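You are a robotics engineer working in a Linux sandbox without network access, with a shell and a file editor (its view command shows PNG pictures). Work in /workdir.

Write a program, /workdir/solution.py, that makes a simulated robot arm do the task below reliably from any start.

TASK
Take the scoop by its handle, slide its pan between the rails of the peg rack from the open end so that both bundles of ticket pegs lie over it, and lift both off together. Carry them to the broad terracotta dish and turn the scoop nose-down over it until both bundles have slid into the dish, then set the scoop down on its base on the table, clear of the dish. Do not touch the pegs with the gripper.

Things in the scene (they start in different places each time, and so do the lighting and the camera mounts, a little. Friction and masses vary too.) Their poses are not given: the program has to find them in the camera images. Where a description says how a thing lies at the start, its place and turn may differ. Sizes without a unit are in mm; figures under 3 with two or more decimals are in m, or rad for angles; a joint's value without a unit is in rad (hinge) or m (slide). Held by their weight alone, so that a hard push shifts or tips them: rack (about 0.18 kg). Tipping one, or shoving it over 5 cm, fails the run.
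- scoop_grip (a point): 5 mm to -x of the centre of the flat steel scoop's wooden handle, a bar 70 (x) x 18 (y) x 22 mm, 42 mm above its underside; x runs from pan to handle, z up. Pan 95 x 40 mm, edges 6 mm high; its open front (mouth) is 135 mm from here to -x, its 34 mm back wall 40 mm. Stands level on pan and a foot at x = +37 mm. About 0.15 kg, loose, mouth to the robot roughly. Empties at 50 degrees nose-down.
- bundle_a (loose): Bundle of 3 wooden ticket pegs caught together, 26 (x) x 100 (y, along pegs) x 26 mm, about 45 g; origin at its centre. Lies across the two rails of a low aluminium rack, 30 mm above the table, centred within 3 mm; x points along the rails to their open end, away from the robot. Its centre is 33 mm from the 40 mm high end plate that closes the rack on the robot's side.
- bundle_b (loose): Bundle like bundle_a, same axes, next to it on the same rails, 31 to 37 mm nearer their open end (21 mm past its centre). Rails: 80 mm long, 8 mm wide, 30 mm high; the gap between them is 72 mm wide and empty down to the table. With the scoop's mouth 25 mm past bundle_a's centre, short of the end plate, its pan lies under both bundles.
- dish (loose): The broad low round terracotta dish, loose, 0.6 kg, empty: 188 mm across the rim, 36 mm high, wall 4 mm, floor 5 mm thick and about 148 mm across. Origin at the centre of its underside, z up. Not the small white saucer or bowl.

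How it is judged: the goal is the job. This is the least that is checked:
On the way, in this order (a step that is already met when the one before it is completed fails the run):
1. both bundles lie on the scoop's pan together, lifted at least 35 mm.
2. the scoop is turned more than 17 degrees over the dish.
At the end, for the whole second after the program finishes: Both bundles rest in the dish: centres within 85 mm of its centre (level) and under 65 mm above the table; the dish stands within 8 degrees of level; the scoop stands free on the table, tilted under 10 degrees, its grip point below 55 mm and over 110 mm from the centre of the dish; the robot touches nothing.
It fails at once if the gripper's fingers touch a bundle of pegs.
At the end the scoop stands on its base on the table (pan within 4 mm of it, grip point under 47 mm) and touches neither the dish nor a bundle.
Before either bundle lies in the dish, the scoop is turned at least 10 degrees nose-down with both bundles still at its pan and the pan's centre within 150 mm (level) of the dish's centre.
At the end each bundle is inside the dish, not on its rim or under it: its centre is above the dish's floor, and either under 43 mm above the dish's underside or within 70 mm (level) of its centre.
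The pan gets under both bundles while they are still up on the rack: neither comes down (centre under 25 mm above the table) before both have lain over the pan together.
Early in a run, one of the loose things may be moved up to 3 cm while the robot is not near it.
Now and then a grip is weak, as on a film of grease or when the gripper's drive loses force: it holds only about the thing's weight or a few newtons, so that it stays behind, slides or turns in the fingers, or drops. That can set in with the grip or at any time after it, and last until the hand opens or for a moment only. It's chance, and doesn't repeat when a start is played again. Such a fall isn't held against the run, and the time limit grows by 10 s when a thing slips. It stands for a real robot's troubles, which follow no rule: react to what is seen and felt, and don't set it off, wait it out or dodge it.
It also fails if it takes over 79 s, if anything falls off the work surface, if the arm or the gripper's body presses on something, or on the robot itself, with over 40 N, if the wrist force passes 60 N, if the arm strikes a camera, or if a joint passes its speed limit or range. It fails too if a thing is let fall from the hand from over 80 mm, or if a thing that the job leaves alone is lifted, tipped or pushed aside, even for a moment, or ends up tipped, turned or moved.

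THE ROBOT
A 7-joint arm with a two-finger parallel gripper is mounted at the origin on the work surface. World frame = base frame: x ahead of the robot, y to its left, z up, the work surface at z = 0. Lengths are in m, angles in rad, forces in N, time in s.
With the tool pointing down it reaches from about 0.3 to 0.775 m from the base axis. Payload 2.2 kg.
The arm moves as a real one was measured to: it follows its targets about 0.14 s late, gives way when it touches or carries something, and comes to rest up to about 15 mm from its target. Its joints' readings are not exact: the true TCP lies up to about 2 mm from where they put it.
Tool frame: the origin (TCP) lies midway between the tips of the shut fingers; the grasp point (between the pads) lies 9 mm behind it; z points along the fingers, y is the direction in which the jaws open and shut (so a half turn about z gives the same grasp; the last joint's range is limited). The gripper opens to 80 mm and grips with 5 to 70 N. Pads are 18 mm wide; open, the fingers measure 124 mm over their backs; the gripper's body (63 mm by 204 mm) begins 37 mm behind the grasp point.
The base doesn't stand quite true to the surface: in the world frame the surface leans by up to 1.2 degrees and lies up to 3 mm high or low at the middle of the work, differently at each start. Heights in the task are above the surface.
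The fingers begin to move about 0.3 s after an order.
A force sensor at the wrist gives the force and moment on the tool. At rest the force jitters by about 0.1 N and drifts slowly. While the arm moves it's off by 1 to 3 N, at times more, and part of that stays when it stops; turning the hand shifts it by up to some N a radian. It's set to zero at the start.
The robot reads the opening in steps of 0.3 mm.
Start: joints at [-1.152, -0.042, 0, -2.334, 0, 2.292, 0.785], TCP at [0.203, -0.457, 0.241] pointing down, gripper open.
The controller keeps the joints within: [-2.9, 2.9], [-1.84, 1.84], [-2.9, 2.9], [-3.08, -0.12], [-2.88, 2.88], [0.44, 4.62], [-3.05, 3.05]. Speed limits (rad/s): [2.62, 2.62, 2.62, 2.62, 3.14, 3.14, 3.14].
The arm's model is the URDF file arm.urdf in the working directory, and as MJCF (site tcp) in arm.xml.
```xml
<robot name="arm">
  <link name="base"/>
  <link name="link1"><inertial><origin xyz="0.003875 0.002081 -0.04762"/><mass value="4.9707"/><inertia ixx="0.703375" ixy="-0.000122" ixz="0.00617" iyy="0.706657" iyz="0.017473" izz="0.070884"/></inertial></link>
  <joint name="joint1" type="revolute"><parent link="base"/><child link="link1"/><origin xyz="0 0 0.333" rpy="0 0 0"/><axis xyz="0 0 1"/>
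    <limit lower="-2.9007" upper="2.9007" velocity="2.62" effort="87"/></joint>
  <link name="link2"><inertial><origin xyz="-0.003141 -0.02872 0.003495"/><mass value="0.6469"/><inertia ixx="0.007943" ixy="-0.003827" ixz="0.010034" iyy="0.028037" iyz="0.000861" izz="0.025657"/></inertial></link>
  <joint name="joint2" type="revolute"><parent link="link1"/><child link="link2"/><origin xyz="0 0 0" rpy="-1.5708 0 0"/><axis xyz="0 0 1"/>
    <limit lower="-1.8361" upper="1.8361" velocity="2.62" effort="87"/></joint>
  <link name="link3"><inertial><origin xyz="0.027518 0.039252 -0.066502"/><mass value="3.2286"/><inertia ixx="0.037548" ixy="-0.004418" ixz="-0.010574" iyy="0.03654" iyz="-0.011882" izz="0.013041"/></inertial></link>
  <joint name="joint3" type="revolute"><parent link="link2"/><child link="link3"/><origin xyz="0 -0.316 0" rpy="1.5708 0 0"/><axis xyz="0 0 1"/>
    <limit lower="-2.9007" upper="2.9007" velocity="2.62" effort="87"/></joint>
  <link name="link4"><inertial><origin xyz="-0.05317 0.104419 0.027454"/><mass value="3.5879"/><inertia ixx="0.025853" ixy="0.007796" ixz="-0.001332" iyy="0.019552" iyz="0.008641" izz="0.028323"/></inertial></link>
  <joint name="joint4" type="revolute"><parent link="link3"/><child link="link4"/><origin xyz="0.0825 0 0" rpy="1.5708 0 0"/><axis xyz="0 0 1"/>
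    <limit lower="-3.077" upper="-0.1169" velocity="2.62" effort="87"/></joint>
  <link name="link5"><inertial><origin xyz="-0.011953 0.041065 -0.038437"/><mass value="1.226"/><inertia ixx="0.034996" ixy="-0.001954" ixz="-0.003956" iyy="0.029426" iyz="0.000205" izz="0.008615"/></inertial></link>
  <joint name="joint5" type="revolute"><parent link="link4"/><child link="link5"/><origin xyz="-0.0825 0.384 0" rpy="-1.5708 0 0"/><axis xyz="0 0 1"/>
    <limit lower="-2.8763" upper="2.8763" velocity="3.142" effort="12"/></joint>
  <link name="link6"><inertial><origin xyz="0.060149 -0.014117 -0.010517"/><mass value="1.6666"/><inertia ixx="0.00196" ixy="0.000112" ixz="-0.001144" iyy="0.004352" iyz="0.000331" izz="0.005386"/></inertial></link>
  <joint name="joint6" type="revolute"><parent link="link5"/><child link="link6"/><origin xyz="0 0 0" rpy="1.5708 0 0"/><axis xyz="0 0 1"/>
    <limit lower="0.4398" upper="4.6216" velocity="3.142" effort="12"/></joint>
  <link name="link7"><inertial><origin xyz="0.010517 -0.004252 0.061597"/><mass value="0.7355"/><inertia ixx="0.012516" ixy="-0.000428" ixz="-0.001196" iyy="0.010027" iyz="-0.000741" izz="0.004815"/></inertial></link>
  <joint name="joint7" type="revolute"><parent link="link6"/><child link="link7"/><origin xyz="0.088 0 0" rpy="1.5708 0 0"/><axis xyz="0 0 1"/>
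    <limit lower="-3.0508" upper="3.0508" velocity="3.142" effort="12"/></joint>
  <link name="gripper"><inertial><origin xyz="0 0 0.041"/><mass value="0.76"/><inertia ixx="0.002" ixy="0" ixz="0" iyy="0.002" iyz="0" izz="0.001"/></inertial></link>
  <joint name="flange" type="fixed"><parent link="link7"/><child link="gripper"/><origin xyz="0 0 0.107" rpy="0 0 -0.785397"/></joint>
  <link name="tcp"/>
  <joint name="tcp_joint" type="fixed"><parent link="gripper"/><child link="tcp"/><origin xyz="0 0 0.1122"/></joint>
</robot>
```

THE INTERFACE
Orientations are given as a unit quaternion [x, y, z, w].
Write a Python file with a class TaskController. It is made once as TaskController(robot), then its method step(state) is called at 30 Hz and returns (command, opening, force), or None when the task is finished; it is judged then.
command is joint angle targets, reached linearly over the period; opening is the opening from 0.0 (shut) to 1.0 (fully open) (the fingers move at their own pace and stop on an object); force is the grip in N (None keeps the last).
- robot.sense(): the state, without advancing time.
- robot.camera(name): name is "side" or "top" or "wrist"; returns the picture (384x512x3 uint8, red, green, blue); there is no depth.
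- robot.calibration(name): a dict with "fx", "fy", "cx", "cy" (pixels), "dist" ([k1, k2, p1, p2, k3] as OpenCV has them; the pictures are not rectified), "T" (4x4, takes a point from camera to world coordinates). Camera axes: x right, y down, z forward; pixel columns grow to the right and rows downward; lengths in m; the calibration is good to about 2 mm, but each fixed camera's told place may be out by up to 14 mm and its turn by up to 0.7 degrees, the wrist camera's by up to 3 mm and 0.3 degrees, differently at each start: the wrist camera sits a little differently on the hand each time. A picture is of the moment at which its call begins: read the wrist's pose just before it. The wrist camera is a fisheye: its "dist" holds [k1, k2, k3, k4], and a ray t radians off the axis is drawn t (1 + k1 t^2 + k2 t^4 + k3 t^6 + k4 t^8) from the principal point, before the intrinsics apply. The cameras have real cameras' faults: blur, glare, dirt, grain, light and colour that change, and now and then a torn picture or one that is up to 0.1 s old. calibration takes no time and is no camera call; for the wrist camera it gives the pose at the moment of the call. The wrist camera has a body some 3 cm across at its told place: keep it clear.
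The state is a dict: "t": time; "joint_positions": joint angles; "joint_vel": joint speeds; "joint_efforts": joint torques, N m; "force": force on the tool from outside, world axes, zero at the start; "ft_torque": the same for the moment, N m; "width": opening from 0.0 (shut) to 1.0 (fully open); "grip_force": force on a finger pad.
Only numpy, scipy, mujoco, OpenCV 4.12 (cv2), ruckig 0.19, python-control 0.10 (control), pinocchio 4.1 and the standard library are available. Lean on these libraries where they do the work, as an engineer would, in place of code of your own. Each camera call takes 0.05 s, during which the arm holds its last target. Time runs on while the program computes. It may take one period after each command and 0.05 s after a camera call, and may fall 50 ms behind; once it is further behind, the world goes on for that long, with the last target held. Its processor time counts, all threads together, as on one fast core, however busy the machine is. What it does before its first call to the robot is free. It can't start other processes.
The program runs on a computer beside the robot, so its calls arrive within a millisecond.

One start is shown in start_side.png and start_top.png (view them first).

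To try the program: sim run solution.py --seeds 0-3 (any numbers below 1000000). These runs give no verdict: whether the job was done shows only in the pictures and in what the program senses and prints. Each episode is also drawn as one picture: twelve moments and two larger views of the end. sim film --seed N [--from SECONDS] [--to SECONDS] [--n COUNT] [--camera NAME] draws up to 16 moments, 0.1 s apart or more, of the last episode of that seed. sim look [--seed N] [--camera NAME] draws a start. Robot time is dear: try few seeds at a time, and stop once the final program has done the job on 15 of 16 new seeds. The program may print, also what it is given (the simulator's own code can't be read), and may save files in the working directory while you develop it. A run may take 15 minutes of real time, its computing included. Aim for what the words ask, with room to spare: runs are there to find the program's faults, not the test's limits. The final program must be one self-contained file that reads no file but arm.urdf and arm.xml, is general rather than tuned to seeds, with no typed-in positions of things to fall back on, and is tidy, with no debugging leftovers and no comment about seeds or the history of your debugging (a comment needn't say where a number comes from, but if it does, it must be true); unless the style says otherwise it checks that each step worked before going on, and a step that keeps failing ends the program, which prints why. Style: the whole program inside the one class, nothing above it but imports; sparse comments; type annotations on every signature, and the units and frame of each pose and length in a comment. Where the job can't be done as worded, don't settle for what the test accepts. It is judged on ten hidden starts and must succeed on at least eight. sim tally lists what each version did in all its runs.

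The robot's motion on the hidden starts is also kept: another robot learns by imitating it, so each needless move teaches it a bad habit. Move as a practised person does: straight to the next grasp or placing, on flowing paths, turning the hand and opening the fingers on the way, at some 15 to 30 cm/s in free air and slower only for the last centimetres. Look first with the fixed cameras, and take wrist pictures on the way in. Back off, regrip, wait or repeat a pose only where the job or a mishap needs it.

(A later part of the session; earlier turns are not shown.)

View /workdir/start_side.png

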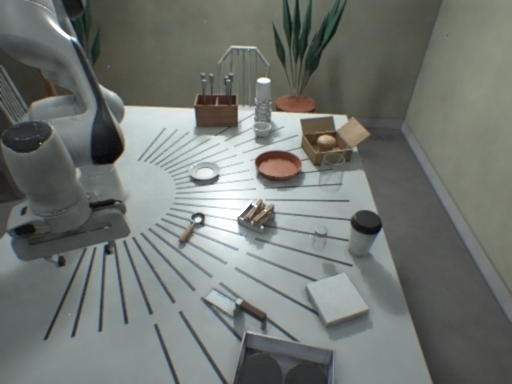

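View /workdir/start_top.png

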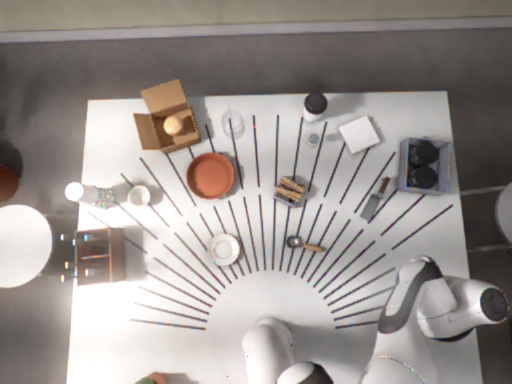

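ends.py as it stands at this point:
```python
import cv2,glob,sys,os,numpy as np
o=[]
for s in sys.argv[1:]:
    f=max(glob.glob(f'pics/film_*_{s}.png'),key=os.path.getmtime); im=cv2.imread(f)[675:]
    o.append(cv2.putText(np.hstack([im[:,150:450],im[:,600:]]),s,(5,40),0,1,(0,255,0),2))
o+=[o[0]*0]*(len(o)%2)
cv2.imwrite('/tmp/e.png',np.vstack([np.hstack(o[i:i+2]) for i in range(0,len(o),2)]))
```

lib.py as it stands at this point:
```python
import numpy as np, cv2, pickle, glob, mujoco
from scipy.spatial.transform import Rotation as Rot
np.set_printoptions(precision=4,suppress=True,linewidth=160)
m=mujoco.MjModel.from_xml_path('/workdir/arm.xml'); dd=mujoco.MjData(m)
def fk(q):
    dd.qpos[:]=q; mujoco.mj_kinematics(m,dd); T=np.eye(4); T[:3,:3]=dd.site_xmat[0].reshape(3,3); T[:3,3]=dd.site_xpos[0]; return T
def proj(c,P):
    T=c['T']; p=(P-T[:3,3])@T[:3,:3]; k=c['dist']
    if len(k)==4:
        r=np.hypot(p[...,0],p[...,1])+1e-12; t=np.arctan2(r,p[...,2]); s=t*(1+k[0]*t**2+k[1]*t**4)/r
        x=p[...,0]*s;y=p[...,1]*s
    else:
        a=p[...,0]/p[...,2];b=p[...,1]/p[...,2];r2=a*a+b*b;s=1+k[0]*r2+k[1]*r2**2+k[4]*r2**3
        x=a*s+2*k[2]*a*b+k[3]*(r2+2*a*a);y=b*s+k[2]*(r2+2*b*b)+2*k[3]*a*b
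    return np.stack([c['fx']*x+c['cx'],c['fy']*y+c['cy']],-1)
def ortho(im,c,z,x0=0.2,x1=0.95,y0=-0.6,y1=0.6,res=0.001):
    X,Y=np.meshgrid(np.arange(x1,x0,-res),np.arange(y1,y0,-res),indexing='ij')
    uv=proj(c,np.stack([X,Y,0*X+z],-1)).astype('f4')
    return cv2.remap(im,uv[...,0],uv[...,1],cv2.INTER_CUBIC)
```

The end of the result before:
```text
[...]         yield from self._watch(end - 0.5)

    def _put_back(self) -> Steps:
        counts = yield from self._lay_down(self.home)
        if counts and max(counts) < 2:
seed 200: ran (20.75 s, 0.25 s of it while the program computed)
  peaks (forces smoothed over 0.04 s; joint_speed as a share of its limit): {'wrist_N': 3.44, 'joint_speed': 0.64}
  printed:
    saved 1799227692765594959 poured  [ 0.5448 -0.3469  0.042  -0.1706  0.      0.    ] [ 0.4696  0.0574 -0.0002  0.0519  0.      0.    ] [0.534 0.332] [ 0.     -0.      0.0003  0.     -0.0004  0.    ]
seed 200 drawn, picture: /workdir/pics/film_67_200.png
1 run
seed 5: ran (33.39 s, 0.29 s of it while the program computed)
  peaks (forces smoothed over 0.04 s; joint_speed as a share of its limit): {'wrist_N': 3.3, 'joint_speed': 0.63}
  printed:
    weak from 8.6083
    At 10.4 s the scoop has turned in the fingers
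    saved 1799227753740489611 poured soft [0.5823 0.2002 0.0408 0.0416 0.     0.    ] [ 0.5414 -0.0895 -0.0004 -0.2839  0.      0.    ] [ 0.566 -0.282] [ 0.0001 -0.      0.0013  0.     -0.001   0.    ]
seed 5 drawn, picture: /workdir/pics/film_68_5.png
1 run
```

```bash
cd /workdir && sim run solution.py --seeds 300-305 | grep -v drawn; python ends.py 300 301 302 303 304 305; sim tally | tail -1
```

View /tmp/e.png

```text
seed 300: ran (25.31 s, 0.28 s of it while the program computed)
  peaks (forces smoothed over 0.04 s; joint_speed as a share of its limit): {'wrist_N': 3.56, 'joint_speed': 0.64}
  printed:
    At 5.4 s the scoop has turned in the fingers
seed 301: ran (19.25 s, 0.35 s of it while the program computed)
  peaks (forces smoothed over 0.04 s; joint_speed as a share of its limit): {'wrist_N': 6.5, 'joint_speed': 0.62}
seed 302: ran (20.27 s, 0.22 s of it while the program computed)
  peaks (forces smoothed over 0.04 s; joint_speed as a share of its limit): {'wrist_N': 3.44, 'joint_speed': 0.64}
seed 303: ran (20.01 s, 0.28 s of it while the program computed)
  peaks (forces smoothed over 0.04 s; joint_speed as a share of its limit): {'wrist_N': 3.47, 'joint_speed': 0.55}
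seed 304: ran (20.85 s, 0.22 s of it while the program computed)
  peaks (forces smoothed over 0.04 s; joint_speed as a share of its limit): {'wrist_N': 3.1, 'joint_speed': 0.65}
seed 305: ran (21.27 s, 0.26 s of it while the program computed)
  peaks (forces smoothed over 0.04 s; joint_speed as a share of its limit): {'wrist_N': 3.21, 'joint_speed': 0.64}
6 run
version 20, solution.py as it stands: 6 runs, on seeds 300-305; peak wrist force 6 N, highest fall 43 mm, largest shift of a thing to be left alone 7 mm
```

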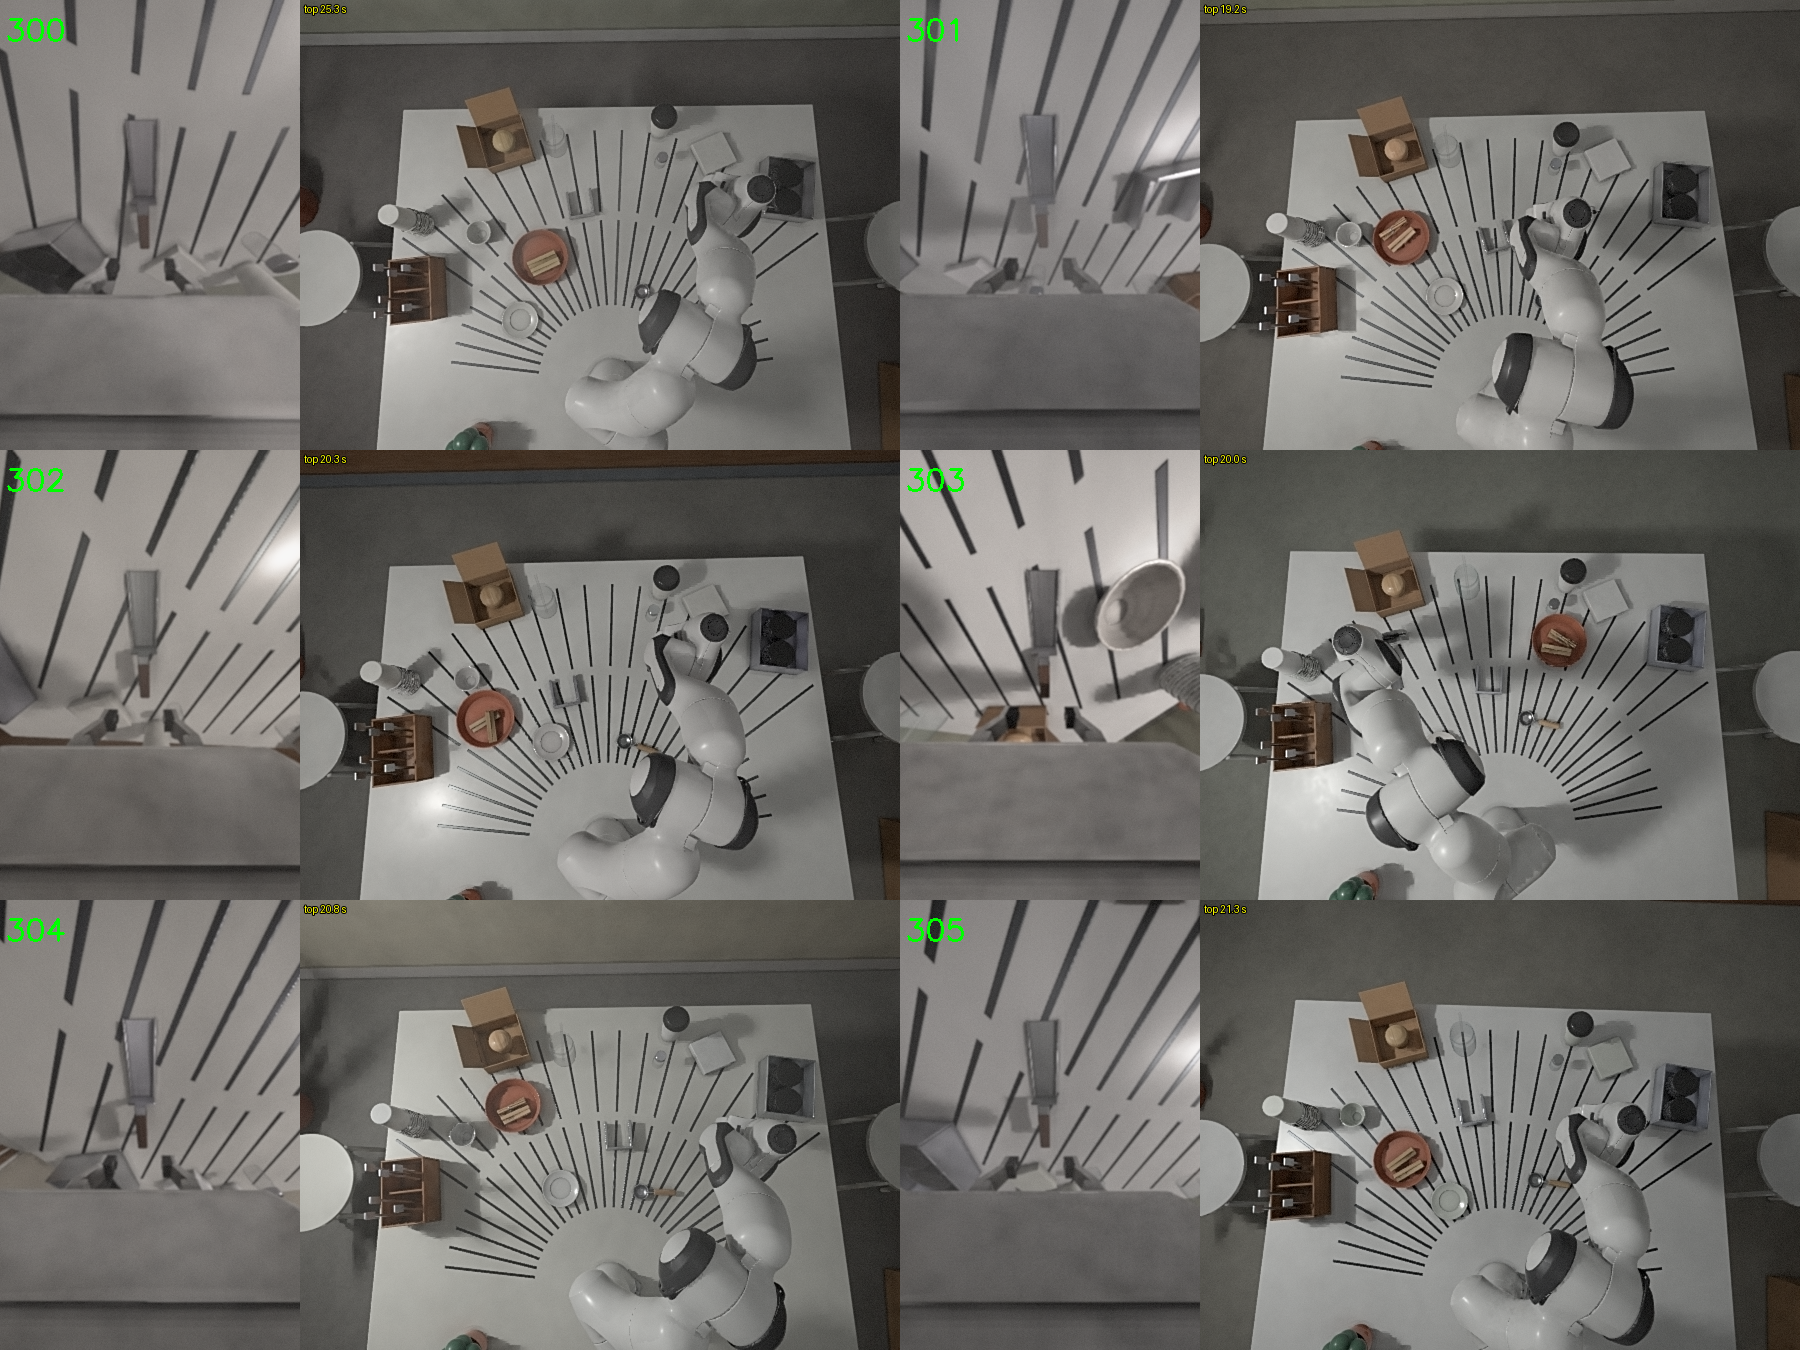

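```bash
cd /workdir && cat > diffs.py <<'E'
import cv2,sys,subprocess,numpy as np
o=[]
for s in sys.argv[1:]:
    p=subprocess.run(f'sim film --seed {s} --from 0 --to 60 --n 2 --camera top',shell=True,capture_output=True,text=True).stdout.split()[-1]
    im=cv2.imread(p,0).astype(np.float32); a,b=im[:,:600],im[:,600:]
    n=lambda x:np.clip(128+150*(np.log(x+10)-cv2.GaussianBlur(np.log(x+10),(0,0),8)),0,255)
    a,b=n(a),n(b)
    o.append(cv2.putText(cv2.resize(np.dstack([a,a,b])[70:340,40:560].astype('u1'),None,fx=1.8,fy=1.8,interpolation=cv2.INTER_CUBIC),s,(5,30),0,1,(0,255,0),2))
o+=[o[0]*0]*(len(o)%2)
cv2.imwrite('/tmp/d.png',np.vstack([np.hstack(o[i:i+2]) for i in range(0,len(o),2)]))
E
python diffs.py 300 301 302 303 304 305
```

View /tmp/d.png

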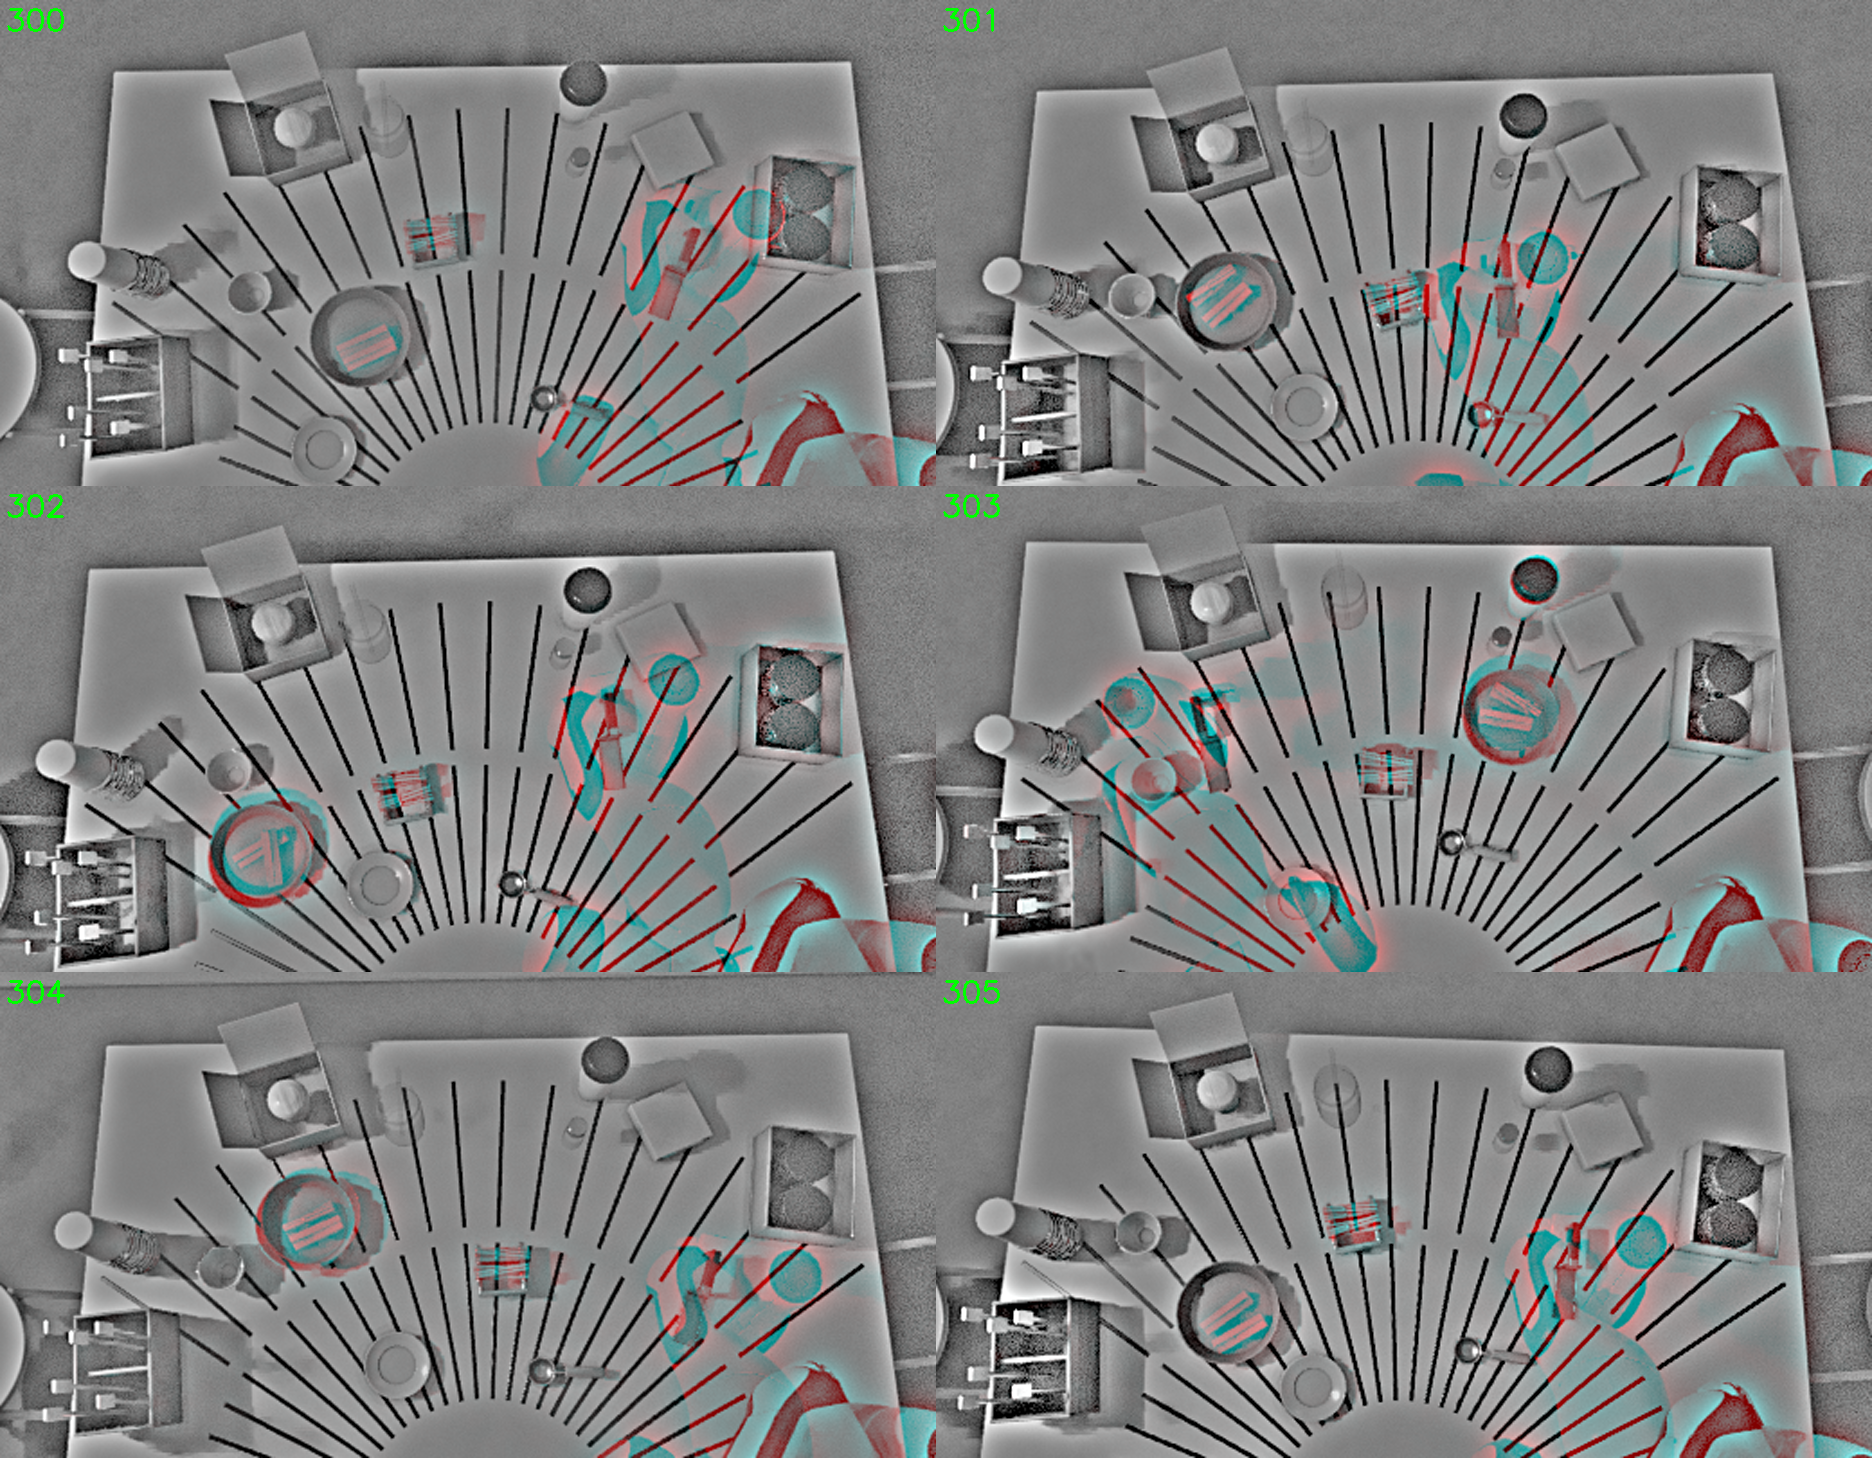

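```bash
cd /workdir && sim film --seed 303 --from 11 --to 15.5 --n 16 --camera side >/dev/null; python - <<'E'
import cv2,glob,os,numpy as np
b=cv2.imread(sorted(glob.glob('/workdir/pics/part*'),key=os.path.getmtime)[-1])
cv2.imwrite('/tmp/g.png',np.vstack([np.hstack([cv2.resize(b[r*225+80:r*225+190,c*300+130:c*300+270],None,fx=3,fy=3,interpolation=cv2.INTER_CUBIC) for c in range(4)]) for r in range(4)]))
E
python - <<'E'
from lib import *
d=pickle.load(open(glob.glob('data/r_*3520.pkl')[0],'rb'))
o=[]
for p in (d['pics'][0],d['pics'][2]):
    print(p[3]); o.append(cv2.resize(p[0],None,fx=2,fy=2,interpolation=cv2.INTER_CUBIC))
cv2.imwrite('/tmp/f.png',np.hstack(o)[...,::-1])
E
```

View /tmp/g.png

View /tmp/f.png

```text
top
side
```

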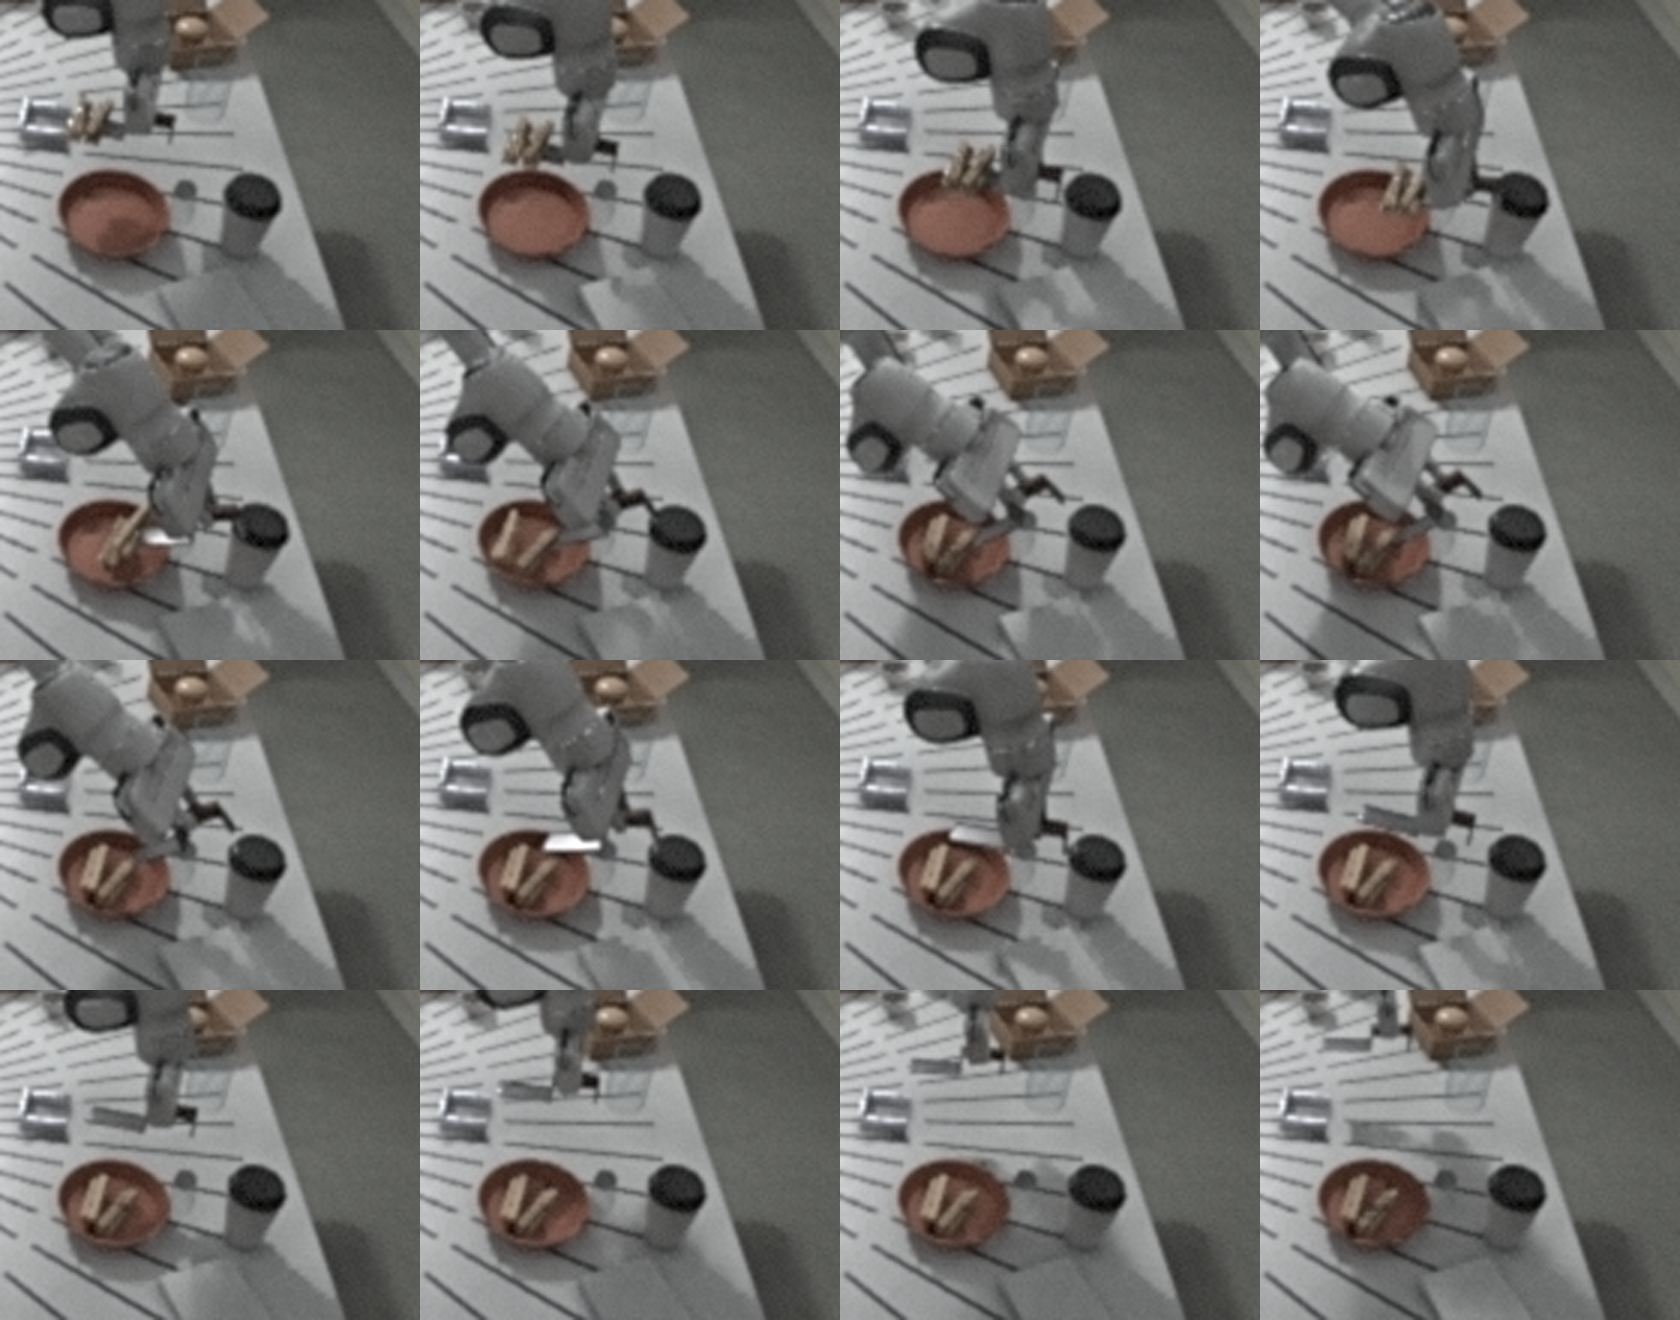

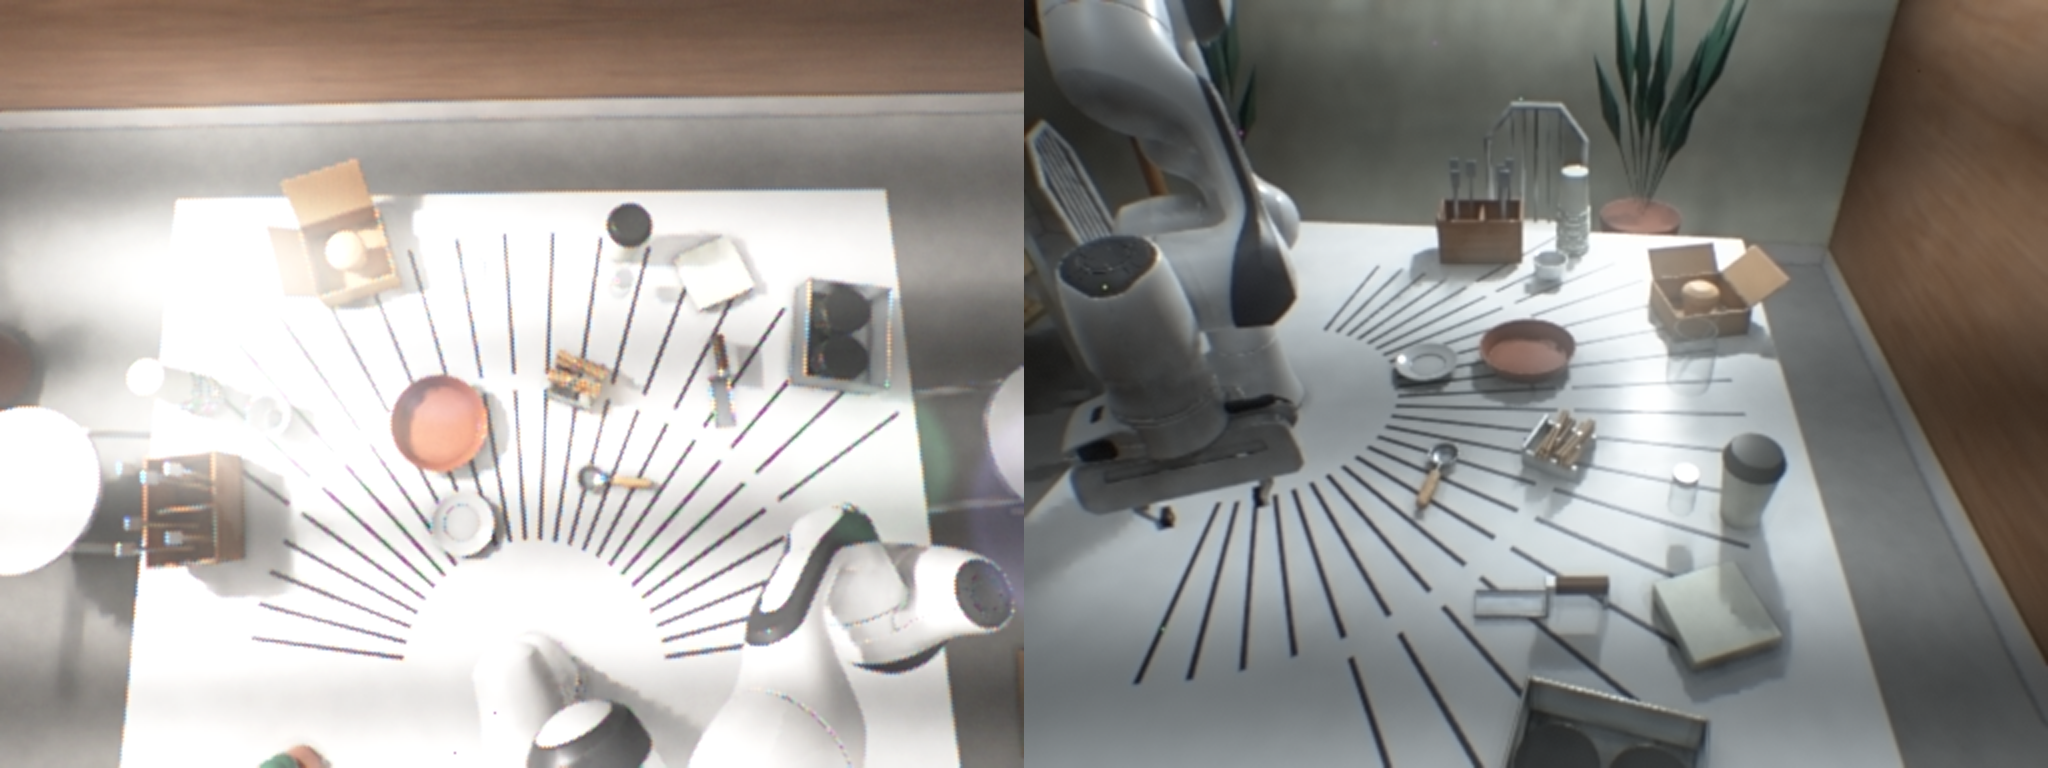

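```bash
cd /workdir && python - <<'E'
from lib import *
from scipy.optimize import least_squares
d=pickle.load(open(glob.glob('data/r_*3520.pkl')[0],'rb'))
ct,cs=d['pics'][0][1],d['pics'][2][1]
for n,a,b in [('cup lid',(629,224),(1754,455)),('flap far tip R',(357,160),(1788,280)),('flap left tip',(272,228),(1648,248)),('flap left tip2',(283,294),(1648,248)),('box near corner',(400,285),(1750,308)),('dish',(439,423),(1527,343)),('stack',(146,377),(1575,170)),('shaker',(622,275),(1686,472))]:
    r=least_squares(lambda P:np.r_[proj(ct,P)-np.array(a)/2,proj(cs,P)-(np.array(b)-[1024,0])/2],[.6,0,.1]); print(n,r.x,round(np.hypot(*r.x[:2]),3),r.fun.round(1))
E
```

```text
cup lid [ 0.8136 -0.1832  0.1256] 0.834 [-0.4 -3.8 -2.7  1. ]
flap far tip R [0.9506 0.33   0.1202] 1.006 [-0.2 -3.  -2.8  1.2]
flap left tip [0.7443 0.4668 0.1364] 0.879 [ 1.5 12.2 13.4 -5. ]
flap left tip2 [0.6809 0.4585 0.1094] 0.821 [-0.3 -1.9 -2.1  0.7]
box near corner [0.8059 0.2648 0.053 ] 0.848 [ -2.8 -23.2 -21.9   8.1]
dish [0.4501 0.1738 0.0398] 0.482 [-0.6 -2.5 -2.6  0.6]
stack [0.5047 0.6432 0.2033] 0.818 [-0.4 -2.  -2.7  0.8]
shaker [ 0.7286 -0.1749  0.0753] 0.749 [-0.4 -2.7 -2.   0.6]
```

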